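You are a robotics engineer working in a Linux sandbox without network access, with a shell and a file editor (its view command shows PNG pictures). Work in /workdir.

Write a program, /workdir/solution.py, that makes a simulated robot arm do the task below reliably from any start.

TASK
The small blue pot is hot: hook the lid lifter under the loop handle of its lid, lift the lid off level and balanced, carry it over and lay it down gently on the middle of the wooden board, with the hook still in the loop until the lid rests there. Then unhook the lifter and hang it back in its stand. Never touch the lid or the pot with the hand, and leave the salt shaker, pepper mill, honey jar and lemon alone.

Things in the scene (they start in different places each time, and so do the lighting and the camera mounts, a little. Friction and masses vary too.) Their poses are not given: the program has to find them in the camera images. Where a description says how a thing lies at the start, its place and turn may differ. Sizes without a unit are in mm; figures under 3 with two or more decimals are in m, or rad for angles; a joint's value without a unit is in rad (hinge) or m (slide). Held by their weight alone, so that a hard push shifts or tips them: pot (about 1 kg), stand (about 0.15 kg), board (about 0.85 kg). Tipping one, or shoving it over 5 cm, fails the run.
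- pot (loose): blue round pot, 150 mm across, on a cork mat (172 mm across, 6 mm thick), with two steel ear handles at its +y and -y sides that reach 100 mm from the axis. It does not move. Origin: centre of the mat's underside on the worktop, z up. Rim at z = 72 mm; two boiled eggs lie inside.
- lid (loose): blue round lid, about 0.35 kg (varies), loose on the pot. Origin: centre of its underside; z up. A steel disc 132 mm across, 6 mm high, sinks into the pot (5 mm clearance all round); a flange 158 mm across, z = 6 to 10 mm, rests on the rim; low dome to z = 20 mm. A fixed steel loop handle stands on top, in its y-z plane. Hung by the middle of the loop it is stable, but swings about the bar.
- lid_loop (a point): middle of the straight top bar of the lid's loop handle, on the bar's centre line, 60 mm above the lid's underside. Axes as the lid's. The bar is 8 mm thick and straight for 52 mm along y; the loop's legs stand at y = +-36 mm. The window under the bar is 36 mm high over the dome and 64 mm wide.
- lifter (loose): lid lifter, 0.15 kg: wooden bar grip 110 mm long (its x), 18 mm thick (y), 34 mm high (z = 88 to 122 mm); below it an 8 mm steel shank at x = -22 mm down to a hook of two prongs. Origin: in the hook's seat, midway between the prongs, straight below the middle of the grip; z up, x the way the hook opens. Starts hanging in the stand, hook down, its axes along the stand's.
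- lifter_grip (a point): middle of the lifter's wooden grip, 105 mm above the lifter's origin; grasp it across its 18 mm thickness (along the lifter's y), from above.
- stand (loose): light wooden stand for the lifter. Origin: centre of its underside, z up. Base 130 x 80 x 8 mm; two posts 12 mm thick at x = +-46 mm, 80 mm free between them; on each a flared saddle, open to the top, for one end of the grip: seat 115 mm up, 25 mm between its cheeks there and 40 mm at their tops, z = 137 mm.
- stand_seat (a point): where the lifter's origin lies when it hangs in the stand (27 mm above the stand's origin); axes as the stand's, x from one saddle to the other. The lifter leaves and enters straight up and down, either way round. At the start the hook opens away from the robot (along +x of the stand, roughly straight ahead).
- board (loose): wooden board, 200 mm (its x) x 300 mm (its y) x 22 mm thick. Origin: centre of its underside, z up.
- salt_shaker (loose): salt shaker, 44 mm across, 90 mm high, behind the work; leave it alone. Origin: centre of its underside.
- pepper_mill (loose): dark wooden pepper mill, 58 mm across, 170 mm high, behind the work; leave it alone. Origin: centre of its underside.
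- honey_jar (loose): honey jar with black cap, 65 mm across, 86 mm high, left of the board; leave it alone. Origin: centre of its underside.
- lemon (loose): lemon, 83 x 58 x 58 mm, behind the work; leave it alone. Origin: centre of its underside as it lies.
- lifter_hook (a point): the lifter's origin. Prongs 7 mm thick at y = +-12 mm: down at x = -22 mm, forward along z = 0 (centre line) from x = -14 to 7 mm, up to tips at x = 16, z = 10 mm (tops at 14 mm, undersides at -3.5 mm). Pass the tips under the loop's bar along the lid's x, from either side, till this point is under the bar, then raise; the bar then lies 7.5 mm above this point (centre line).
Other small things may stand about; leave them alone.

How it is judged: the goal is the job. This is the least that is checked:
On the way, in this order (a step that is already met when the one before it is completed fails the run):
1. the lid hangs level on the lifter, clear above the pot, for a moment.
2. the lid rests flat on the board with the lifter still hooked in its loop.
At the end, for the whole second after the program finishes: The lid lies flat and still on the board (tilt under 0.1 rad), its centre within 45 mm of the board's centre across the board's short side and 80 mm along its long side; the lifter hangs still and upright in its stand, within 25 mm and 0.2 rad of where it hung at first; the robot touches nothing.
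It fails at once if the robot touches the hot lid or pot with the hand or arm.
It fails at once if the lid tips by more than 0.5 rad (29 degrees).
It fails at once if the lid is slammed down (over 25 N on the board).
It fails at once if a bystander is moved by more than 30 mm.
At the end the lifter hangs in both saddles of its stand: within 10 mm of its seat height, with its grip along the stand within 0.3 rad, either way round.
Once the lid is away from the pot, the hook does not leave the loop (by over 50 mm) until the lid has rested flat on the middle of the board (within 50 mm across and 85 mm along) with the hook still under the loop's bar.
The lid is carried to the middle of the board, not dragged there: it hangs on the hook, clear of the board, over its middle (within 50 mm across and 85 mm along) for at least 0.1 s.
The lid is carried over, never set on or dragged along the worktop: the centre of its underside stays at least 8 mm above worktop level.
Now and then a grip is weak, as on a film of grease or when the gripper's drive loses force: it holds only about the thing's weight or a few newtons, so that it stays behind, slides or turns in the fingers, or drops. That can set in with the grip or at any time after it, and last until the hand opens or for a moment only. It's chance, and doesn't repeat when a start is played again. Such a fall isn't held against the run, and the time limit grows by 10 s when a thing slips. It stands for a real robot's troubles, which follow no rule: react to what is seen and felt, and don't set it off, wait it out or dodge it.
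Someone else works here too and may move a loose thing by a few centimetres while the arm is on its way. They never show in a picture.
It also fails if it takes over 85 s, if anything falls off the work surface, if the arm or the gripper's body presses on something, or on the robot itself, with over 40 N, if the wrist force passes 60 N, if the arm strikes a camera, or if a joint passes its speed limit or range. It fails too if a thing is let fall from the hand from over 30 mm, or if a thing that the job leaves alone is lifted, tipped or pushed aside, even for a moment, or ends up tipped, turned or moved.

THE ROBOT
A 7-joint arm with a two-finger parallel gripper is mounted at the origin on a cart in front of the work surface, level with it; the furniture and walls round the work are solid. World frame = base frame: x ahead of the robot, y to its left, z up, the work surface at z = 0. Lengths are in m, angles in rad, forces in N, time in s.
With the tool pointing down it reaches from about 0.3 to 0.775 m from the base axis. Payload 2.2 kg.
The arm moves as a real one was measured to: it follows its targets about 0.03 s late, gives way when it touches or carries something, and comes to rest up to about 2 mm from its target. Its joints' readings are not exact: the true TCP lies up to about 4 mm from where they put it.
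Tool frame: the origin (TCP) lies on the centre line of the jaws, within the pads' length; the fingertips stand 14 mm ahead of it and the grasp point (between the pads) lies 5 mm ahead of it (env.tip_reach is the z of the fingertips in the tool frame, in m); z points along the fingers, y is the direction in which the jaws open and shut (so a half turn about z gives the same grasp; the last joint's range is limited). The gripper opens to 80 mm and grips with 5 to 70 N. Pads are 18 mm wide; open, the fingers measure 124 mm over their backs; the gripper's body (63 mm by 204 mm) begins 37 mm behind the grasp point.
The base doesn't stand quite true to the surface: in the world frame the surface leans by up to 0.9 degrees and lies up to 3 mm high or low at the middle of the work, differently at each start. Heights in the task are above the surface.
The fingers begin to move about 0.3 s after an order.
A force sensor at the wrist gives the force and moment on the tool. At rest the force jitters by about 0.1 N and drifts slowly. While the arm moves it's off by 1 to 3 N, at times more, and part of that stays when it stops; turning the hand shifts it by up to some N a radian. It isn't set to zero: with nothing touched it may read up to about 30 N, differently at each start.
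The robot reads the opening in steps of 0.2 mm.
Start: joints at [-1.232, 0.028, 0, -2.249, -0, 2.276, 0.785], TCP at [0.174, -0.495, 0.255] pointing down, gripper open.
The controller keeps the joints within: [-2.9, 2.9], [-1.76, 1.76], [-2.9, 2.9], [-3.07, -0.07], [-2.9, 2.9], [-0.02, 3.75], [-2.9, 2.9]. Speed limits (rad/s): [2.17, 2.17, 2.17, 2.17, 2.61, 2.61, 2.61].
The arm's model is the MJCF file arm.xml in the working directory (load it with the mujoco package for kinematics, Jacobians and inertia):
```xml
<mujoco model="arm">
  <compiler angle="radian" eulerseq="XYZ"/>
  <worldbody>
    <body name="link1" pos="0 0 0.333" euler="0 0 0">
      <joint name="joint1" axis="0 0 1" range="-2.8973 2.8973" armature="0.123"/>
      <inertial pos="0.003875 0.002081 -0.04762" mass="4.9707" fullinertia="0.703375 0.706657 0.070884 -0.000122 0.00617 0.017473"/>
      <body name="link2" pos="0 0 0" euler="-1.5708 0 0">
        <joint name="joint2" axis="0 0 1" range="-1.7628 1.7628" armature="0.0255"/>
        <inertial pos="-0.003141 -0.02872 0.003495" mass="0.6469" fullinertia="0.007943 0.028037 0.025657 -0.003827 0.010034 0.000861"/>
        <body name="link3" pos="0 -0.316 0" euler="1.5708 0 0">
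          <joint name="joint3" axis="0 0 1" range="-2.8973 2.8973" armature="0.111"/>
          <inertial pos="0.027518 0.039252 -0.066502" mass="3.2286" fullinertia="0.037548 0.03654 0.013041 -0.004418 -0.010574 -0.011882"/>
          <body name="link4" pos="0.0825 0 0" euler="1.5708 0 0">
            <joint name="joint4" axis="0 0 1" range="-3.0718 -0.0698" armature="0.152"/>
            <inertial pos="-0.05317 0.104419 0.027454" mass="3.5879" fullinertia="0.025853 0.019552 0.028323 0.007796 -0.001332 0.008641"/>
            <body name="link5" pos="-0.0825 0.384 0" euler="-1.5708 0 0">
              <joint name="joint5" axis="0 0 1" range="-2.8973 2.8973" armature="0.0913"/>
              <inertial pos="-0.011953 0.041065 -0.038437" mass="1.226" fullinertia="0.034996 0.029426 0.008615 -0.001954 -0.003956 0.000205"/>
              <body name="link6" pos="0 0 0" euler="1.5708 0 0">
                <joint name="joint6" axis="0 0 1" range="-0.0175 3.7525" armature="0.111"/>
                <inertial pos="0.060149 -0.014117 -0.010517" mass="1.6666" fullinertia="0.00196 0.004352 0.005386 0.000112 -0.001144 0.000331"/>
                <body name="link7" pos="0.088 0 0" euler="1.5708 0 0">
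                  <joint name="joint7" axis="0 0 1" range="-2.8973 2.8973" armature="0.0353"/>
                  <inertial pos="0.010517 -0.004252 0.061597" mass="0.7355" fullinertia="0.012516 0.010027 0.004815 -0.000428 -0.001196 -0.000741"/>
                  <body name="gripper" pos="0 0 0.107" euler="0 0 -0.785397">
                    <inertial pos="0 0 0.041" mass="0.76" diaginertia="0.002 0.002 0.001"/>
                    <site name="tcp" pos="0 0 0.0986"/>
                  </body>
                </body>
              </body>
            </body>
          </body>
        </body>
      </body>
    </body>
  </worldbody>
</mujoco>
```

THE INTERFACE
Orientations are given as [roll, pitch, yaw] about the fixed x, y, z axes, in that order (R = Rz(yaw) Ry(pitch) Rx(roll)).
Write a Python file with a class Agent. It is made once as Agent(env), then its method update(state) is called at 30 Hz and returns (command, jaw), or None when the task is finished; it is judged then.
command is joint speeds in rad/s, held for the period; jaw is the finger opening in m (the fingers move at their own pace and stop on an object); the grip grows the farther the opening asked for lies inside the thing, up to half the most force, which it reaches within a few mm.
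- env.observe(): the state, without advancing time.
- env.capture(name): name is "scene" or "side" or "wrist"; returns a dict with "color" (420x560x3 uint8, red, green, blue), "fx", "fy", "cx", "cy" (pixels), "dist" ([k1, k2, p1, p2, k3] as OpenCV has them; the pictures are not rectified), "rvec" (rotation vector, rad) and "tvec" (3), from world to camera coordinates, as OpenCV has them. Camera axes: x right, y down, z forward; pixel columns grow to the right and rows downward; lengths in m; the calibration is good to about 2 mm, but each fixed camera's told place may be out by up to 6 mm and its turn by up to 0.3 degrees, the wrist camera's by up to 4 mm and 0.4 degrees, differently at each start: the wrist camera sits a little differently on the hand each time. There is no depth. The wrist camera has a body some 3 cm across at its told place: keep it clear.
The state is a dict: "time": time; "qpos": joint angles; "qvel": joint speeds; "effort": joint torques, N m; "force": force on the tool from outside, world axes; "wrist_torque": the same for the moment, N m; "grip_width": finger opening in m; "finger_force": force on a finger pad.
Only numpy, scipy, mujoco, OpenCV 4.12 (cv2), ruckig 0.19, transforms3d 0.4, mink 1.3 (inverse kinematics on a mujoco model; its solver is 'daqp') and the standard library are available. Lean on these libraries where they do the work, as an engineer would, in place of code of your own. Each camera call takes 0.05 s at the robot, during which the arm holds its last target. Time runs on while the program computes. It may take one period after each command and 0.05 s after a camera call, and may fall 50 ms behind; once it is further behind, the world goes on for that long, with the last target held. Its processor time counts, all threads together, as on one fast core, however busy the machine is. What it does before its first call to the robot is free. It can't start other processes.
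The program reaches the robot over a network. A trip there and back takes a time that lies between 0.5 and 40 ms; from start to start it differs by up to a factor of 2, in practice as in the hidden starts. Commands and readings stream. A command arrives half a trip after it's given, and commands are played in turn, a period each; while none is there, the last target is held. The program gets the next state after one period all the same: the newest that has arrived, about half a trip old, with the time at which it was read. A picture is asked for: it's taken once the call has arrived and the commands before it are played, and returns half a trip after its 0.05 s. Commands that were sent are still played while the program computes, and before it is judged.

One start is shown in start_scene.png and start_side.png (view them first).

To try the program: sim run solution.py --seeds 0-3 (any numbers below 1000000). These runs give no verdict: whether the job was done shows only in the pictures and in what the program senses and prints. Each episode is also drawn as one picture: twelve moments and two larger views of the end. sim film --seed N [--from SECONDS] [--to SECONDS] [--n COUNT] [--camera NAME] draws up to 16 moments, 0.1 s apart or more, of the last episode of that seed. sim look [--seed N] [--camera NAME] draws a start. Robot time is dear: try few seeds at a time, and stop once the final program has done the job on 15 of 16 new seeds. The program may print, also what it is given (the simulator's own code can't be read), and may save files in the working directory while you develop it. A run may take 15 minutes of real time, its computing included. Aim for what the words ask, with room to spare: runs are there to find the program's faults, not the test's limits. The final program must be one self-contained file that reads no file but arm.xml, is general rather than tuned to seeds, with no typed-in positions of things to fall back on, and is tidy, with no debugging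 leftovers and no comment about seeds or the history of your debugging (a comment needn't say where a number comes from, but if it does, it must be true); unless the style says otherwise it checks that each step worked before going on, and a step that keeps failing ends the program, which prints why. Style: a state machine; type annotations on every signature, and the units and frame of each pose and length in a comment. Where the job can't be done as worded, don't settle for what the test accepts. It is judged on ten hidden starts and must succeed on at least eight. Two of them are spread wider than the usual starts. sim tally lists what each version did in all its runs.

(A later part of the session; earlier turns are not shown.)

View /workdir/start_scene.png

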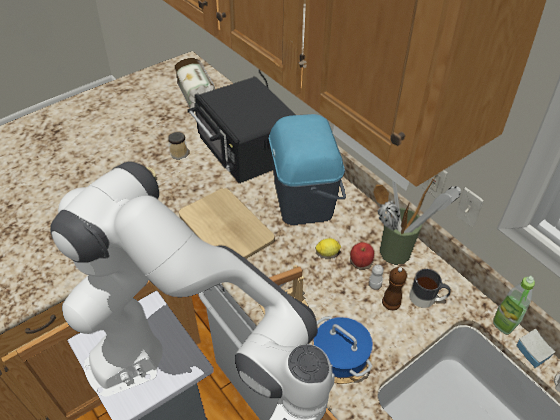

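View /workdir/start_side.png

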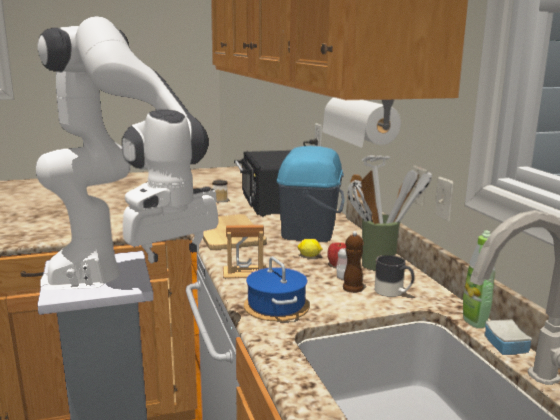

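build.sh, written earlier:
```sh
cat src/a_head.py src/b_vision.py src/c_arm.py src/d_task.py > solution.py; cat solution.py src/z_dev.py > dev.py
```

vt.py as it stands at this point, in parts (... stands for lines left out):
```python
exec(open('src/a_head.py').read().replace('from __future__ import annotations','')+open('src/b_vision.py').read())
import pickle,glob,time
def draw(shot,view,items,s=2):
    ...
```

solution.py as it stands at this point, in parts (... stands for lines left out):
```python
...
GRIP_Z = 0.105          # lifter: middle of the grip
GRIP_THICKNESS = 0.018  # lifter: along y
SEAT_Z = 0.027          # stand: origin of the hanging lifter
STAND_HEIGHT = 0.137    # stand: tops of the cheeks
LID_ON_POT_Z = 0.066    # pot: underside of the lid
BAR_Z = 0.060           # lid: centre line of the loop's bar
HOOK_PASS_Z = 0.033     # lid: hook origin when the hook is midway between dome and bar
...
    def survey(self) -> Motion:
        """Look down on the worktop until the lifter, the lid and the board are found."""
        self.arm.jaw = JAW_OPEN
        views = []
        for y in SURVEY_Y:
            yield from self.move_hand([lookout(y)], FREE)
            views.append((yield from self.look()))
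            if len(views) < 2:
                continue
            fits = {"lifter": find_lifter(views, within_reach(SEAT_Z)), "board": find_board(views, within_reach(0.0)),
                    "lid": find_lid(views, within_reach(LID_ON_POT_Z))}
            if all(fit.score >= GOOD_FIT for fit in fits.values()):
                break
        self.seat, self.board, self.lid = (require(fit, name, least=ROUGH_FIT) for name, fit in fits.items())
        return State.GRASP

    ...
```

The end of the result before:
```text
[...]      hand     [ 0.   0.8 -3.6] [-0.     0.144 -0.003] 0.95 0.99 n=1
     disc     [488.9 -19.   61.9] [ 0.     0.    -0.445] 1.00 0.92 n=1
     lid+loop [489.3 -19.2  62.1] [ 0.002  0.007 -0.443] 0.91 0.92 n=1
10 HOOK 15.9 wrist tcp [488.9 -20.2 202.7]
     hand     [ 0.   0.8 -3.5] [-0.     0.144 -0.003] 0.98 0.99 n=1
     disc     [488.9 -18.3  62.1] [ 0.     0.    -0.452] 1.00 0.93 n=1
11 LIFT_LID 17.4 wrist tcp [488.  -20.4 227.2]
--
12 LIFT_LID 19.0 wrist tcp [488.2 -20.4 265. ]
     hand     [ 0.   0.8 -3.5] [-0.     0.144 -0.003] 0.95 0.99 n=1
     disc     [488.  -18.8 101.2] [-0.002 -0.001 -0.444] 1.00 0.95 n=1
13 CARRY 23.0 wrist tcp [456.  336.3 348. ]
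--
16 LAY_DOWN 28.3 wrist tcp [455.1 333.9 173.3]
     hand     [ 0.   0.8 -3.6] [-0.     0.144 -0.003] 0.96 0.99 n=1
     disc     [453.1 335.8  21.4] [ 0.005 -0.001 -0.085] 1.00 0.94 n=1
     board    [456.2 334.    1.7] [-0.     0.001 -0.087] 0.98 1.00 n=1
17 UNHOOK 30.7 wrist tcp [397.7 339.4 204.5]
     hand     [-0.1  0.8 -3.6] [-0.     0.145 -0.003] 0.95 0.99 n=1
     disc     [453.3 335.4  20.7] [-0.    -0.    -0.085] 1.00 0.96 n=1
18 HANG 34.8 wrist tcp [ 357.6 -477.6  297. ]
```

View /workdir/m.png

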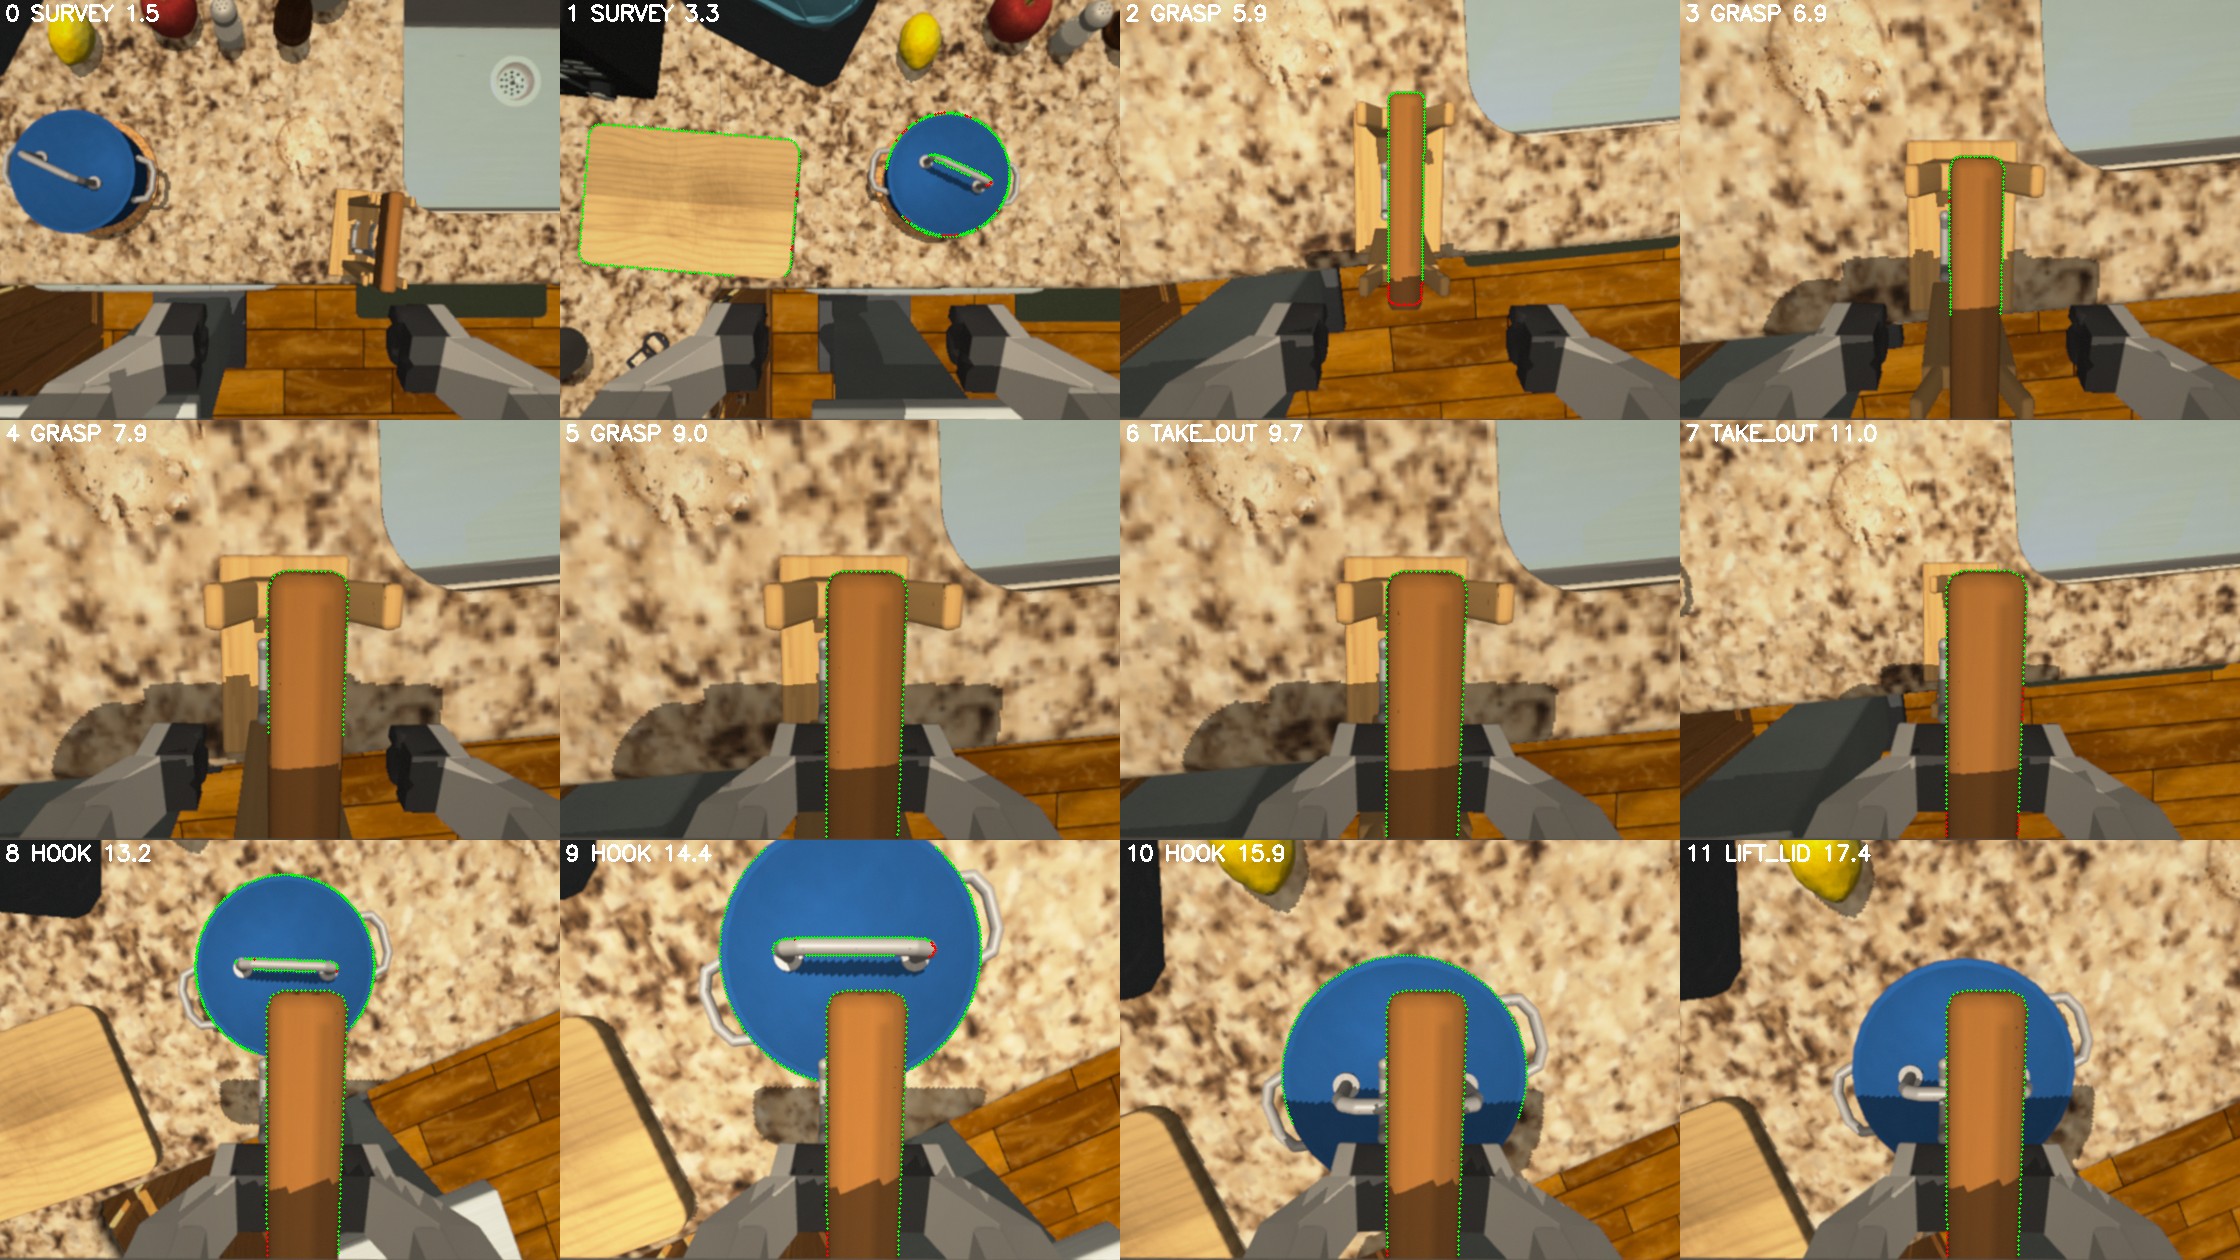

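```bash
cd /workdir; python - <<'E'
s=open('src/d_task.py').read()
a=s.index("        views = []\n"); b=s.index("            if all(fit.score")
s=s[:a]+'''        views = []
        fits = dict.fromkeys(("lifter", "board", "lid"), Fit(np.eye(4), 0.0, 0.0))
        for y in SURVEY_Y:
            yield from self.move_hand([lookout(y)], FREE)
            views = views[-1:] + [(yield from self.look())]
            if len(views) < 2:
                continue
            for name, find, z in (("lifter", find_lifter, SEAT_Z), ("board", find_board, 0.0),
                                  ("lid", find_lid, LID_ON_POT_Z)):
                fits[name] = max(fits[name], find(views, within_reach(z)), key=lambda fit: fit.score)
'''+s[b:]
s=s.replace("STAND_HEIGHT","STAND_HEIGHT")
open('src/d_task.py','w').write(s)
s=open('src/a_head.py').read()
s=s.replace("STAND_HEIGHT = 0.137    # stand: tops of the cheeks\n","")
open('src/a_head.py','w').write(s)
E
sh build.sh; awk 'length>120{print FILENAME": "FNR}' solution.py; cat solution.py | sed -n '85,330p'
```

```bash
cd /workdir; sed -n '/^# -* task/,$p' solution.py
```

```text
    """Vertices (m) of an upright prism on a rectangle whose corners have the given radius."""
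    angle = (np.arange(48) + 0.5) * np.pi / 24
    ring = np.c_[np.cos(angle), np.sin(angle)]
    ring = corner * ring + np.sign(ring) * [half_x - corner, half_y - corner]
    return np.vstack([np.c_[ring, np.full(len(ring), height)] for height in z])


# ---------------------------------------------------------------------------- the things

@dataclass(frozen=True)
class Colour:
    """A material, as a range on one of a view's colour maps."""
    name: str       # of the map
    low: float
    high: float
    doubt: float    # width of the band inside each bound where it may be something else
    step: float     # least difference from its surroundings; negative if it is the lower

    def likeness(self, values: Array) -> Array:
        """How surely (0 to 1) values of the map are this material."""
        return np.clip(np.minimum(values - self.low, self.high - values) / self.doubt, 0, 1)


DARK_WOOD = Colour("warmth", 0.05, 1.6, 0.6, 0.05)
PALE_WOOD = Colour("yellow", 0.05, 0.6, 0.05, 0.025)
BLUE = Colour("warmth", -3.5, -0.55, 0.25, -0.1)
STEEL = Colour("warmth", -0.85, -0.05, 0.15, 0.08)


@dataclass(frozen=True)
class Shape:
    """Convex parts of one colour, as vertices (m) in the frame of the thing they belong to."""
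    parts: tuple[Array, ...]
    colour: Colour
    hidden_by: tuple[Array, ...] = ()   # parts that hide the outline or blend into it


# Lengths in m, each in the frame of the thing named.
GRIP_Z = 0.105          # lifter: middle of the grip
GRIP_THICKNESS = 0.018  # lifter: along y
SEAT_Z = 0.027          # stand: origin of the hanging lifter
LID_ON_POT_Z = 0.066    # pot: underside of the lid
BAR_Z = 0.060           # lid: centre line of the loop's bar
HOOK_PASS_Z = 0.033     # lid: hook origin when the hook is midway between dome and bar
HOOK_CARRY_Z = 0.0525   # lid: hook origin when the bar lies in the hook
BOARD_TOP_Z = 0.022     # board

GRIP_BAR = box((-0.055, 0.055), (-0.009, 0.009), (0.088, 0.122), rounding=0.004)
HOOK_PARTS = (rod([(-0.022, 0, 0.088), (-0.022, 0, 0.03)], 0.004),) + tuple(
    rod([(x0, side * y0, z0), (x1, side * y1, z1)], 0.0035)
    for side in (-1, 1)
    for (x0, y0, z0), (x1, y1, z1) in itertools.pairwise(
        [(-0.022, 0, 0.03), (-0.022, 0.012, 0.022), (-0.022, 0.012, 0.008), (-0.014, 0.012, 0),
         (0.007, 0.012, 0), (0.016, 0.012, 0.010)]))
LIFTER_PARTS = (GRIP_BAR,) + HOOK_PARTS
GRIP = Shape((GRIP_BAR,), DARK_WOOD)
HELD_GRIP = Shape((GRIP_BAR - (0, 0, GRIP_Z),), DARK_WOOD)  # about the middle of the grip

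STAND_PARTS = (box((-0.065, 0.065), (-0.04, 0.04), (0, 0.008)),) + tuple(
    part for end in (-1, 1) for part in (
        box((end * 0.04, end * 0.052), (-0.0185, 0.0185), (0.008, 0.115)),
        *(np.array([(end * x, side * y, z) for x in (0.04, 0.052)
                    for y, z in ((0.0125, 0.115), (0.0185, 0.115), (0.02, 0.137), (0.025, 0.135))])
          for side in (-1, 1))))
STAND = Shape(STAND_PARTS, PALE_WOOD)

FLANGE = slab(0.079, 0.079, 0.079, (0.006, 0.010))
POT_WALL = slab(0.073, 0.073, 0.073, (-0.060, 0.006))  # in the frame of the lid on the pot
LOOP_PARTS = tuple(
    rod([(0, y0, z0), (0, y1, z1)], 0.004) for (y0, z0), (y1, z1) in itertools.pairwise(
        [(-0.036, 0.02), (-0.036, 0.05), (-0.033, 0.057), (-0.026, BAR_Z),
         (0.026, BAR_Z), (0.033, 0.057), (0.036, 0.05), (0.036, 0.02)]))
LOOP_FEET = tuple(slab(0.009, 0.009, 0.009, (0.016, 0.022)) + (0, y, 0) for y in (-0.036, 0.036))
LOOP = Shape(LOOP_PARTS[1:-1], STEEL, LOOP_PARTS + LOOP_FEET)
LID_DISC = Shape((FLANGE,), BLUE, LOOP_PARTS)
LID_DISC_ON_POT = Shape((FLANGE,), BLUE, LOOP_PARTS + (POT_WALL,))

BOARD = Shape((slab(0.1, 0.15, 0.018, (0.002, BOARD_TOP_Z - 0.002)),), PALE_WOOD)


# ---------------------------------------------------------------------------- vision

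MAP_CELL = 0.003  # m per cell of the top views used by the template search


class View:
    """Colour maps of one rectified picture, with the camera's pose and the pixels that may be used."""

    def __init__(self, shot: dict[str, Any]) -> None:
        self.matrix = np.array([[shot["fx"], 0, shot["cx"]], [0, shot["fy"], shot["cy"]], [0, 0, 1]])
        rectified = cv2.undistort(shot["color"].astype(np.float32), self.matrix, np.asarray(shot["dist"]))
        self.rgb = cv2.GaussianBlur(rectified, (0, 0), 0.7)
        red, green, blue = cv2.split(np.log(self.rgb + 4))
        warmth, yellow = red - blue, (green - blue) - 0.3 * (red - green)
        # Both maps are taken relative to the speckled beige worktop, which cancels the colour of the light.
        speckle = cv2.blur(np.abs(green - cv2.blur(green, (15, 15))), (15, 15))
        worktop = (speckle > 0.04) & (np.abs(warmth - 0.45) < 0.35)
        self.maps = {"warmth": warmth - float(np.median(np.append(warmth[worktop][::16], 0.4))),
                     "yellow": yellow - float(np.median(np.append(yellow[worktop][::16], 0.2)))}
        self.world_in_camera = make_pose(np.ravel(shot["tvec"]))
        self.world_in_camera[:3, :3] = Rotation.from_rotvec(np.ravel(shot["rvec"])).as_matrix()
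        self.usable = np.zeros(red.shape, np.uint8)
        self.usable[3:-3, 3:-3] = 1

    def project(self, points: Array) -> Array:
        """Pixels of world points (m)."""
        rays = transform(self.world_in_camera, points) @ self.matrix.T
        return rays[:, :2] / np.maximum(rays[:, 2:], 0.01)

    def silhouette(self, parts: Sequence[Array], pose: Array, grow: int = 0) -> Array:
        """Mask of the pixels covered by parts at a world pose, grown (or shrunk) by some px."""
        mask = np.zeros_like(self.usable)
        for part in parts:
            hull = cv2.convexHull(self.project(transform(pose, part)).astype(np.float32))
            cv2.fillConvexPoly(mask, np.round(hull * 8).astype(np.int32), 1, shift=3)
        kernel = np.ones((2 * abs(grow) + 1,) * 2, np.uint8)
        return cv2.dilate(mask, kernel) if grow >= 0 else cv2.erode(mask, kernel)

    def ignore(self, parts: Sequence[Array], pose: Array, grow: int) -> None:
        """Stop using the pixels hidden by parts at a world pose."""
        self.usable &= 1 - self.silhouette(parts, pose, grow)


def sample(image: Array, pixels: Array) -> Array:
    """Bilinear samples at an (n, m, 2) array of pixels; zero outside the picture."""
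    return cv2.remap(image, pixels.astype(np.float32), None, cv2.INTER_LINEAR)


def outline(view: View, shape: Shape, pose: Array) -> tuple[Array, Array, Array]:
    """Visible outline of a shape at a world pose: points (m, thing's frame), pixels, outward normals."""
    points, normals = [], []
    for part in shape.parts:
        pixels = view.project(transform(pose, part))
        hull = cv2.convexHull(pixels.astype(np.float32), returnPoints=False).ravel()
        hull = np.append(hull, hull[0])
        sides = np.diff(pixels[hull], axis=0)
        along = np.r_[0, np.cumsum(np.linalg.norm(sides, axis=1))]
        stations = np.arange(0.5, along[-1], max(3.0, along[-1] / 200))
        side = sides[np.searchsorted(along, stations) - 1]
        points.append(np.column_stack([np.interp(stations, along, part[hull, k]) for k in range(3)]))
        normals.append(side[:, ::-1] * [1, -1] / np.linalg.norm(side, axis=1, keepdims=True))
    points, normals = np.vstack(points), np.vstack(normals)
    pixels = view.project(transform(pose, points))
    if not len(points):
        return points, pixels, normals
    free = view.usable & (1 - view.silhouette(shape.parts + shape.hidden_by, pose))
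    beyond = pixels[:, None] + normals[:, None] * np.array([2.0, 4.0])[:, None]
    keep = sample(free, beyond).all(axis=1) & sample(view.usable, pixels[:, None]).all(axis=1)
    return points[keep], pixels[keep], normals[keep]


def edge_offsets(view: View, shape: Shape, pixels: Array, normals: Array, reach: int) -> Array:
    """How far (px) along each normal the shape's colour ends; NaN where no such edge is in reach."""
    def profiles(image: Array, steps: Array) -> Array:
        line = pixels[:, None] + normals[:, None] * steps[..., None]
        across = 1.5 * normals[:, None, ::-1] * [1, -1]
        return sum(sample(image, line + k * across) for k in (-1, 0, 1)) / 3

    steps = np.arange(-reach - 3, reach + 4.0)
    profile = profiles(view.maps[shape.colour.name], steps)
    fall = (profile[:, 1:-3] - profile[:, 3:-1]) / shape.colour.step
    before, middle, after = fall[:, :-2], fall[:, 1:-1], fall[:, 2:]
    likeness = shape.colour.likeness((profile[:, :-6] + profile[:, 1:-5]) / 2)
    is_edge = ((middle >= before) & (middle > after) & (middle > 1) & (likeness > 0)
               & (sample(view.usable, pixels[:, None] + normals[:, None] * steps[5:-1, None]) > 0))
    score = is_edge * likeness ** 2 * np.minimum(middle, 4) * (1 - 0.5 * np.abs(steps[3:-3]) / reach)
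    best = np.arange(len(pixels)), score.argmax(axis=1)
    rough = steps[3:-3][best[1]]
    # Below a pixel, the colour ratio is misled by blur and the plain colours by shading: take their mean.
    by_ratio = 0.5 * (before - after)[best] / np.minimum((before - 2 * middle + after)[best], -1e-6)
    rgb = profiles(view.rgb, rough[:, None] + np.arange(-3.0, 4))
    contrast = rgb[:, :1] - rgb[:, -1:]
    share = ((rgb - rgb[:, -1:]) * contrast).sum(axis=2) / ((contrast ** 2).sum(axis=2) + 1)
    by_colour = np.clip(np.clip(share, 0, 1).sum(axis=1) - 3.5, -1.5, 1.5)
    return np.where(is_edge[best], rough + (by_ratio + by_colour) / 2, np.nan)


@dataclass(frozen=True)
class Fit:
    """Result of an outline fit."""
    pose: Array     # world frame
    support: float  # share of the outline that lies on an edge, for the worst shape
    fill: float     # share of the inside that has the right colour, for the worst shape

    @property
    def score(self) -> float:
        """0 to 1; a thing that is really there scores above GOOD_FIT."""
        return self.support * self.fill


GOOD_FIT = 0.4
ROUGH_FIT = 0.2     # enough where the thing is known to be near, or is looked at again
# How far a guess is trusted: x, y, z (m) and turns about them (rad), in the thing's frame.
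ON_SURFACE = (0.03, 0.03, 0.008, 0.002, 0.002, 0.3)


def fit_outline(views: Sequence[View], shapes: Sequence[Shape], guess: Array,
                spread: Sequence[float] = ON_SURFACE, reaches: Sequence[int] = (12, 7, 4, 3)) -> Fit:
    """Move a thing from a guessed world pose until its outline lies on the pictures' edges."""
    def moved(change: Array) -> Array:
        step = np.eye(4)
        step[:3, 3], step[:3, :3] = change[:3] * spread[:3], cv2.Rodrigues(change[3:] * spread[3:])[0]
        return guess @ step

    def match(pose: Array, shape: Shape, reach: int) -> list[tuple[View, Array, Array, Array, Array]]:
        traces = [(view, *outline(view, shape, pose)) for view in views]
        return [(view, points, pixels, normals, edge_offsets(view, shape, pixels, normals, reach))
                for view, points, pixels, normals in traces if len(points)]

    def misfit(change: Array, matches: list[tuple[View, Array, Array, Array, Array]]) -> Array:
        pose = moved(change)
        gaps = [np.nan_to_num(((view.project(transform(pose, points)) - pixels) * normals).sum(axis=1) - offsets)
                for view, points, pixels, normals, offsets in matches]
        return np.concatenate([change, *gaps])

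    def robust(squares: Array, scale: float) -> Array:
        ratio = 1 + squares / scale ** 2
        loss = np.array([scale ** 2 * np.log(ratio), 1 / ratio, np.zeros_like(ratio)])
        loss[0, :6], loss[1, :6] = squares[:6], 1   # the prior is not a candidate outlier
        return loss

    change = np.zeros(6)
    for reach in reaches:
        matches = [m for shape in shapes for m in match(moved(change), shape, reach)]
        change = least_squares(misfit, change, args=(matches,), max_nfev=6,
                               loss=lambda squares: robust(squares, reach / 4)).x
    pose, support, fill = moved(change), 1.0, 1.0
    for shape in shapes:
        offsets = np.concatenate([[]] + [m[4] for m in match(pose, shape, 3)])
        support = min(support, np.sum(np.abs(offsets) < 1.5) / max(len(offsets), 25))
        inside = np.concatenate([view.maps[shape.colour.name][view.silhouette(shape.parts, pose, -1) & view.usable > 0]
                                 for view in views])
        fill = min(fill, np.sqrt(shape.colour.likeness(inside)).sum() / max(len(inside), 50))
    return Fit(pose, float(support), float(fill))


def best_fit(views: Sequence[View], shapes: Sequence[Shape], guesses: Sequence[Array],
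             spread: Sequence[float] = ON_SURFACE, reaches: Sequence[int] = (12, 7, 4, 3)) -> Fit:
    """The best outline fit from several guessed world poses; stops at one that leaves no doubt."""
    fits = []
    for guess in guesses:
        fits.append(fit_outline(views, shapes, guess, spread, reaches))
        if fits[-1].score > 0.7:
            break
    return max(fits, key=lambda fit: fit.score)
```

```text
# ---------------------------------------------------------------------------- task

GRIP_IN_LIFTER = make_pose((0, 0, GRIP_Z))
STAND_IN_SEAT = make_pose((0, 0, -SEAT_Z))
# TCP in the lifter's frame. The hand leans back, which keeps the wrist away from the wall cabinets.
GRASP_IN_LIFTER = make_pose((0, 0, GRIP_Z), pitch=-0.15) @ POINT_DOWN @ make_pose((0, 0, -0.005))
OVERLOOK_IN_LIFTER = make_pose((-0.03, 0, 0.10)) @ GRASP_IN_LIFTER  # TCP when the whole grip is in view
JAW_OPEN = 0.055    # m
FIRM_GRIP = 20.0    # N on a pad
TRAVEL_Z = 0.19     # m, world; a load travels with its lowest point here, above the pepper mill
LANE_X = 0.48       # m, world; long moves stay this near, clear of the things at the back
SURVEY_Y = (-0.28, 0.12, -0.08, 0.38, -0.45)  # m, world; where the hand looks down from
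MAX_ATTEMPTS = 4    # of any one step


class State(Enum):
    SURVEY = auto()
    GRASP = auto()
    TAKE_OUT = auto()
    HOOK = auto()
    LIFT_LID = auto()
    CARRY = auto()
    LAY_DOWN = auto()
    UNHOOK = auto()
    RETURN = auto()
    HANG = auto()
    RELEASE = auto()
    RECOVER = auto()
    DONE = auto()


class StepFailed(Exception):
    """A step's check failed; the machine goes on with the given state, or the same one if None."""

    def __init__(self, reason: str, then: State | None = None) -> None:
        super().__init__(reason)
        self.then = then


def raised(pose: Array, z: float) -> Array:
    """A world pose moved straight up or down to the world height z (m)."""
    return make_pose((0, 0, z - pose[2, 3])) @ pose


def within_lane(pose: Array, x: float = LANE_X) -> Array:
    """A world pose pulled towards the robot until its world x is at most x (m)."""
    return make_pose((min(x - pose[0, 3], 0), 0, 0)) @ pose


def lookout(y: float) -> Array:
    """World pose of the TCP from which the camera looks straight down on the worktop at world y (m)."""
    return make_pose((0.40, y, 0.42), pitch=-0.32) @ POINT_DOWN


def require(fit: Fit, name: str, then: State | None = None, least: float = GOOD_FIT) -> Array:
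    """The upright world pose of a fit; fails the step if the fit is poor."""
    if fit.score < least:
        raise StepFailed(f"cannot see the {name} where it should be", then)
    return upright(fit.pose)


class Agent:
    """State machine: each state is a generator of joint speeds that returns the next state."""

    def __init__(self, env: Any) -> None:
        self.env = env
        self.arm = Arm()
        # Latest world poses of the things; `seat` is that of the lifter hanging in its stand.
        self.seat = self.lid = self.board = np.eye(4)
        self.lifter_in_tool: Array | None = None    # None while the hand is empty
        self.has_slipped = False                    # since the jaws last shut
        self.lid_delivered = False
        self.steps: dict[State, Callable[[], Motion]] = {
            State.SURVEY: self.survey, State.GRASP: self.grasp, State.TAKE_OUT: self.take_out,
            State.HOOK: self.hook, State.LIFT_LID: self.lift_lid, State.CARRY: self.carry,
            State.LAY_DOWN: self.lay_down, State.UNHOOK: self.unhook, State.RETURN: self.return_to_stand,
            State.HANG: self.hang, State.RELEASE: self.release, State.RECOVER: self.recover}
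        self.machine = self.run()

    def update(self, state: dict[str, Any]) -> tuple[Array, float] | None:
        """Joint speeds (rad/s) and jaw opening (m) for the next period, or None at the end."""
        self.arm.sense(state)
        speeds = next(self.machine, None)
        return None if speeds is None else (speeds, self.arm.jaw)

    def run(self) -> Motion:
        """Step from state to state until the job is done or one step keeps failing."""
        state, failures = State.SURVEY, Counter()
        while state is not State.DONE:
            try:
                state = yield from self.watch_grip(self.steps[state]())
            except StepFailed as failure:
                failures[state] += 1
                if failures[state] >= MAX_ATTEMPTS or failure.then is State.DONE:
                    print(f"{self.arm.state['time']:.1f} s: giving up in {state.name}: {failure}")
                    return
                print(f"{self.arm.state['time']:.1f} s: {state.name}: {failure}")
                state = failure.then or state
        print(f"{self.arm.state['time']:.1f} s: the lid lies on the board and the lifter hangs in its stand")

    def watch_grip(self, step: Motion) -> Motion:
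        """Run a step, breaking it off if the jaws shut on nothing while they should hold the lifter."""
        while True:
            if self.lifter_in_tool is not None and self.arm.state["grip_width"] < GRIP_THICKNESS - 0.006:
                self.lifter_in_tool = None
                self.arm.halt()
                raise StepFailed("the lifter has left the hand", State.RECOVER)
            try:
                yield next(step)
            except StopIteration as end:
                return end.value

    # ---- moving

    @property
    def held(self) -> Array:
        """World pose of the lifter in the hand."""
        return self.arm.tcp @ self.lifter_in_tool

    def move_hand(self, goals: Sequence[Array], pace: Pace, force_limit: float = 15.0,
                  then: State | None = None) -> Motion:
        """Move the TCP through world poses; on meeting more than a force (N), back off and fail the step."""
        start = self.arm.target
        if not (yield from self.arm.move(goals, pace, force_limit)):
            back = start[:3, 3] - self.arm.target[:3, 3]
            back *= min(1.0, 0.02 / max(np.linalg.norm(back), 1e-6))
            yield from self.arm.move([make_pose(back) @ self.arm.target], NEAR, np.inf)
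            raise StepFailed("ran into something", then)
        if self.arm.shortfall > 0.01:
            raise StepFailed("out of reach", then)

    def move_lifter(self, goals: Sequence[Array], pace: Pace, force_limit: float = 15.0,
                    then: State | None = None) -> Motion:
        """Move the held lifter through world poses, as move_hand does the TCP."""
        tool_in_lifter = np.linalg.inv(self.lifter_in_tool)
        yield from self.move_hand([goal @ tool_in_lifter for goal in goals], pace, force_limit, then)

    def travel(self, goal: Array, height: float, pace: Pace) -> Motion:
        """Take the held lifter up to a world height (m) and along the lane to above a world pose."""
        start, goal = raised(upright(self.held), height), raised(goal, height)
        route = [start] if self.held[2, 3] < height - 0.02 else []
        if distance(start, goal) > 0.15:
            for end, share in ((start, 0.25), (goal, 0.75)):
                if end[0, 3] > LANE_X + 0.02:
                    route.append(within_lane(make_pose(start[:3, 3] + share * (goal - start)[:3, 3],
                                                       yaw=yaw_of(start) + share * (yaw_of(goal) - yaw_of(start)))))
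        yield from self.move_lifter(route + [goal], pace)

    # ---- sensing

    def look(self) -> Motion:
        """Return a wrist camera view, after measuring in it how the lifter sits in the hand."""
        yield from self.arm.wait(0.13)
        view = View(self.env.capture("wrist"))
        self.arm.sense(self.env.observe())
        if self.lifter_in_tool is not None:
            self.measure_hold(view)
            view.ignore(LIFTER_PARTS, self.held, 4)
        view.ignore(self.arm.hand_parts(), self.arm.tcp, 16)
        return view

    def measure_hold(self, view: View) -> None:
        """Update the lifter's pose in the hand: between the pads it can slide, and turn about their axis."""
        before = self.held @ GRIP_IN_LIFTER
        guesses = [before @ make_pose((0, 0, -sink), pitch=turn)
                   for sink in (0, 0.012) for turn in (0, 0.15, -0.15, 0.35, -0.35, 0.6, -0.6)]
        fit = best_fit([view], [HELD_GRIP], guesses,
                       (0.005, 0.003, 0.01, 0.0005, 0.1, 0.0005), (30, 15, 7, 3))
        if fit.score < ROUGH_FIT:    # not where it was, nor anywhere near
            self.has_slipped = True
            return
        change = np.linalg.inv(before) @ fit.pose
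        if tilt_of(change) < 0.06:   # within the noise of the picture
            change[:3, :3] = np.eye(3)
        self.has_slipped |= bool(change[2, 3] < -0.003 or tilt_of(change) > 0)
        self.lifter_in_tool = np.linalg.inv(self.arm.tcp) @ before @ change @ np.linalg.inv(GRIP_IN_LIFTER)

    @property
    def grip_is_weak(self) -> bool:
        """Whether the lifter has slipped or the pads have lost their force."""
        return self.has_slipped or self.arm.state["finger_force"] < FIRM_GRIP

    def check_grip(self, then: State) -> None:
        """Fail the step if the grip is weak."""
        if self.grip_is_weak:
            raise StepFailed("the grip on the lifter is weak", then)

    def see_hooked_lid(self, view: View) -> Fit:
        """The lid hanging on the hook, where the grip hides its loop."""
        guess = upright(self.held) @ make_pose((0, 0, -HOOK_CARRY_Z))
        return fit_outline([view], [LID_DISC], guess, (0.01, 0.01, 0.01, 0.01, 0.01, 1e-4), (20, 10, 5, 3))

    def see_board(self, view: View) -> Array:
        """World pose of the board, seen past the lid on the hook."""
        view.ignore([FLANGE], upright(self.held) @ make_pose((0, 0, -HOOK_CARRY_Z)), 12)
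        return require(find_board([view], area_near(self.board)), "board")

    # ---- states

    def survey(self) -> Motion:
        """Look down on the worktop until the lifter, the lid and the board are found."""
        self.arm.jaw = JAW_OPEN
        views = []
        fits = dict.fromkeys(("lifter", "board", "lid"), Fit(np.eye(4), 0.0, 0.0))
        for y in SURVEY_Y:
            yield from self.move_hand([lookout(y)], FREE)
            views = views[-1:] + [(yield from self.look())]
            if len(views) < 2:
                continue
            for name, find, z in (("lifter", find_lifter, SEAT_Z), ("board", find_board, 0.0),
                                  ("lid", find_lid, LID_ON_POT_Z)):
                fits[name] = max(fits[name], find(views, within_reach(z)), key=lambda fit: fit.score)
            if all(fit.score >= GOOD_FIT for fit in fits.values()):
                break
        self.seat, self.board, self.lid = (require(fit, name, least=ROUGH_FIT) for name, fit in fits.items())
        return State.GRASP

    def grasp(self) -> Motion:
        """Close in on the hanging lifter, looking again on the way, and shut the jaws on its grip."""
        self.arm.jaw = JAW_OPEN
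        yield from self.move_hand([self.seat @ OVERLOOK_IN_LIFTER], FREE)
        self.seat = require(find_lifter([(yield from self.look())], area_near(self.seat)), "lifter", State.RECOVER)
        for gap, pace, then in ((0.04, WITH_LIFTER, None), (0.0, NEAR, State.RELEASE)):
            yield from self.move_hand([self.seat @ make_pose((0, 0, gap)) @ GRASP_IN_LIFTER], pace, 8.0, then)
            view = yield from self.look()
            seen = require(fit_outline([view], [GRIP], self.seat, reaches=(20, 10, 5, 3)), "lifter", then)
            along, across, _ = np.abs((np.linalg.inv(self.seat) @ seen)[:3, 3])
            if along > 0.012 or across > 0.004:
                raise StepFailed("the lifter has been moved", then)
            self.seat = seen
        yield from self.arm.set_jaw(0.0)
        if abs(self.arm.state["grip_width"] - GRIP_THICKNESS) > 0.003:
            raise StepFailed("the jaws did not shut on the grip", State.RELEASE)
        self.lifter_in_tool = np.linalg.inv(self.arm.tcp) @ self.seat
        yield from self.look()
        self.has_slipped = False
        self.check_grip(State.RELEASE)
        return State.TAKE_OUT

    def take_out(self) -> Motion:
        """Raise the lifter a little, see that it came along, and then take it right out of the stand."""
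        yield from self.move_lifter([make_pose((0, 0, 0.010)) @ self.seat], NEAR, 8.0, State.RELEASE)
        yield from self.look()
        self.check_grip(State.RELEASE)
        yield from self.move_lifter([raised(self.seat, TRAVEL_Z - 0.015)], WITH_LIFTER, then=State.HANG)
        yield from self.look()
        self.check_grip(State.HANG)
        return State.RETURN if self.lid_delivered else State.HOOK

    def hook(self) -> Motion:
        """Look at the lid from two heights, then pass the hook under the bar of its loop."""
        before_loop = make_pose((-0.075, 0, HOOK_PASS_Z))  # lifter in the lid's frame
        yield from self.travel(self.lid @ before_loop, TRAVEL_Z, WITH_LIFTER)
        self.lid = require(find_lid([(yield from self.look())], area_near(self.lid)), "lid")
        self.check_grip(State.RETURN)
        start = self.lid @ before_loop
        yield from self.move_lifter([raised(start, TRAVEL_Z - 0.02), start], WITH_LIFTER, 8.0)
        seen = require(find_lid([(yield from self.look())], area_near(self.lid)), "lid")
        moved, self.lid = distance(seen, self.lid), seen
        self.check_grip(State.RETURN)
        if moved > 0.012:
            raise StepFailed("the lid has been moved")
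        yield from self.move_lifter([self.lid @ make_pose((x, 0, HOOK_PASS_Z)) for x in (-0.05, 0)],
                                    NEAR, 5.0, State.UNHOOK)
        view = yield from self.look()
        self.check_grip(State.UNHOOK)
        seen = require(fit_outline([view], [LID_DISC_ON_POT], self.lid), "lid", State.UNHOOK)
        if np.linalg.norm((seen - self.held)[:2, 3]) > 0.007:
            raise StepFailed("the hook is not under the middle of the loop", State.UNHOOK)
        return State.LIFT_LID

    def lift_lid(self) -> Motion:
        """Take up the lid's weight, see that the grip holds, and lift the lid clear of the pot."""
        yield from self.move_lifter([self.lid @ make_pose((0, 0, HOOK_CARRY_Z + 0.007))], TOUCH, then=State.UNHOOK)
        yield from self.look()
        self.check_grip(State.UNHOOK)
        yield from self.move_lifter([self.lid @ make_pose((0, 0, HOOK_CARRY_Z + 0.045))], WITH_LID, then=State.UNHOOK)
        yield from self.arm.wait(0.2)
        fit = self.see_hooked_lid((yield from self.look()))
        if fit.score < ROUGH_FIT or fit.pose[2, 3] < self.lid[2, 3] + 0.015:
            raise StepFailed("the lid did not come up level with the hook", State.UNHOOK)
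        return State.CARRY

    def carry(self) -> Motion:
        """Carry the lid over the other things until it hangs above the board."""
        yield from self.travel(self.board, TRAVEL_Z + HOOK_CARRY_Z, WITH_LID)
        self.board = self.see_board((yield from self.look()))
        return State.LAY_DOWN

    def lay_down(self) -> Motion:
        """Lower the lid on to the middle of the board, following the board if it is moved meanwhile."""
        def hook_above_board(gap: float) -> Array:
            """World pose of the lifter that leaves a gap (m) between lid and board."""
            return self.board @ make_pose((0, 0, BOARD_TOP_Z + HOOK_CARRY_Z + gap))

        for gap in (0.05, 0.014, 0.014, 0.014):
            yield from self.move_lifter([hook_above_board(gap)], WITH_LID, 8.0)
            self.board = self.see_board((yield from self.look()))
            if gap < 0.02 and distance(self.held, hook_above_board(gap)) < 0.01:
                break
        yield from self.move_lifter([hook_above_board(-0.011)], TOUCH, 8.0)
        yield from self.arm.wait(0.3)
        view = yield from self.look()
        self.lid = require(self.see_hooked_lid(view), "lid")
        self.board = self.see_board(view)
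        if self.held[2, 3] - self.lid[2, 3] > HOOK_CARRY_Z - 0.004:
            raise StepFailed("the lid still hangs on the hook")
        if np.linalg.norm((self.lid - self.board)[:2, 3]) > 0.025:
            yield from self.move_lifter([self.lid @ make_pose((0, 0, HOOK_CARRY_Z + 0.02))], TOUCH)
            raise StepFailed("the lid is not on the middle of the board")
        self.lid_delivered = True
        return State.UNHOOK

    def unhook(self) -> Motion:
        """Sink the hook below the bar, draw it back out of the loop, and see that the lid stays behind."""
        yield from self.move_lifter([self.lid @ make_pose((0, 0, HOOK_PASS_Z))], NEAR, 8.0)
        yield from self.move_lifter([self.lid @ make_pose((-0.045, 0, HOOK_PASS_Z))], NEAR, 5.0)
        yield from self.move_lifter([self.lid @ make_pose((-0.055, 0, BAR_Z + 0.015))], WITH_LIFTER, 8.0)
        disc = LID_DISC if self.lid_delivered else LID_DISC_ON_POT
        seen = require(find_disc([(yield from self.look())], area_near(self.lid), disc), "lid", State.DONE, ROUGH_FIT)
        if seen[2, 3] > self.lid[2, 3] + 0.012:
            raise StepFailed("the lid came along with the hook")
        self.lid = seen
        return State.RETURN if self.lid_delivered or self.grip_is_weak else State.HOOK

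    def return_to_stand(self) -> Motion:
        """Take the lifter back, and find the stand from beside it, where the grip does not hide it."""
        beside = within_lane(self.seat @ make_pose((-0.04, -0.08, 0)), LANE_X + 0.05)
        yield from self.travel(beside, TRAVEL_Z, WITH_LIFTER)
        stand = require(find_stand([(yield from self.look())], area_near(self.seat @ STAND_IN_SEAT)), "stand")
        self.seat = raised(stand, self.seat[2, 3])
        return State.HANG

    def hang(self) -> Motion:
        """Lower the lifter into its saddles, looking at the stand on the way and feeling for the seat."""
        for z in (TRAVEL_Z - 0.015, self.seat[2, 3] + 0.03):
            yield from self.move_lifter([raised(self.seat, z)], WITH_LIFTER, 7.0, State.RETURN)
            fit = fit_outline([(yield from self.look())], [STAND], self.seat @ STAND_IN_SEAT,
                              (0.01, 0.01, 0.002, 0.001, 0.001, 0.02))
            seen = raised(require(fit, "stand", State.RETURN), self.seat[2, 3])
            if distance(seen, self.seat) > 0.010:
                raise StepFailed("the stand has been moved", State.RETURN)
            self.seat = seen
        tool_in_lifter = np.linalg.inv(self.lifter_in_tool)
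        yield from self.arm.move([self.seat @ make_pose((0, 0, z)) @ tool_in_lifter for z in (0.018, -0.010)],
                                 TOUCH, 3.0, corner=0.005)
        if self.held[2, 3] > self.seat[2, 3] + 0.008:
            raise StepFailed("the lifter stopped above its seat", State.RETURN)
        return State.RELEASE

    def release(self) -> Motion:
        """Let go of the lifter, rise, and see that it hangs in the stand."""
        self.lifter_in_tool = None
        yield from self.arm.set_jaw(JAW_OPEN)
        overlook = self.seat @ OVERLOOK_IN_LIFTER
        yield from self.move_hand([raised(self.arm.target, overlook[2, 3] - 0.04), overlook], WITH_LIFTER)
        seen = require(find_lifter([(yield from self.look())], area_near(self.seat)), "lifter", State.RECOVER)
        sits_high, self.seat = seen[2, 3] > self.seat[2, 3] + 0.008, raised(seen, self.seat[2, 3])
        if sits_high:
            raise StepFailed("the lifter is not down in its saddles", State.GRASP)
        return State.DONE if self.lid_delivered else State.GRASP

    def recover(self) -> Motion:
        """Rise and look for the lost lifter; the job can only go on if it is in its stand."""
        self.arm.jaw = JAW_OPEN
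        yield from self.arm.wait(0.6)
        start = self.arm.target
        yield from self.move_hand([raised(start, max(start[2, 3], TRAVEL_Z + 0.06)), lookout(self.seat[1, 3])], FREE)
        fit = find_lifter([(yield from self.look())], area_near(self.seat, 0.12))
        if fit.score < GOOD_FIT:
            raise StepFailed("the lifter is not in its stand, the only place it can be taken from", State.DONE)
        self.seat = raised(upright(fit.pose), self.seat[2, 3])
        return State.RELEASE if self.lid_delivered else State.GRASP
```

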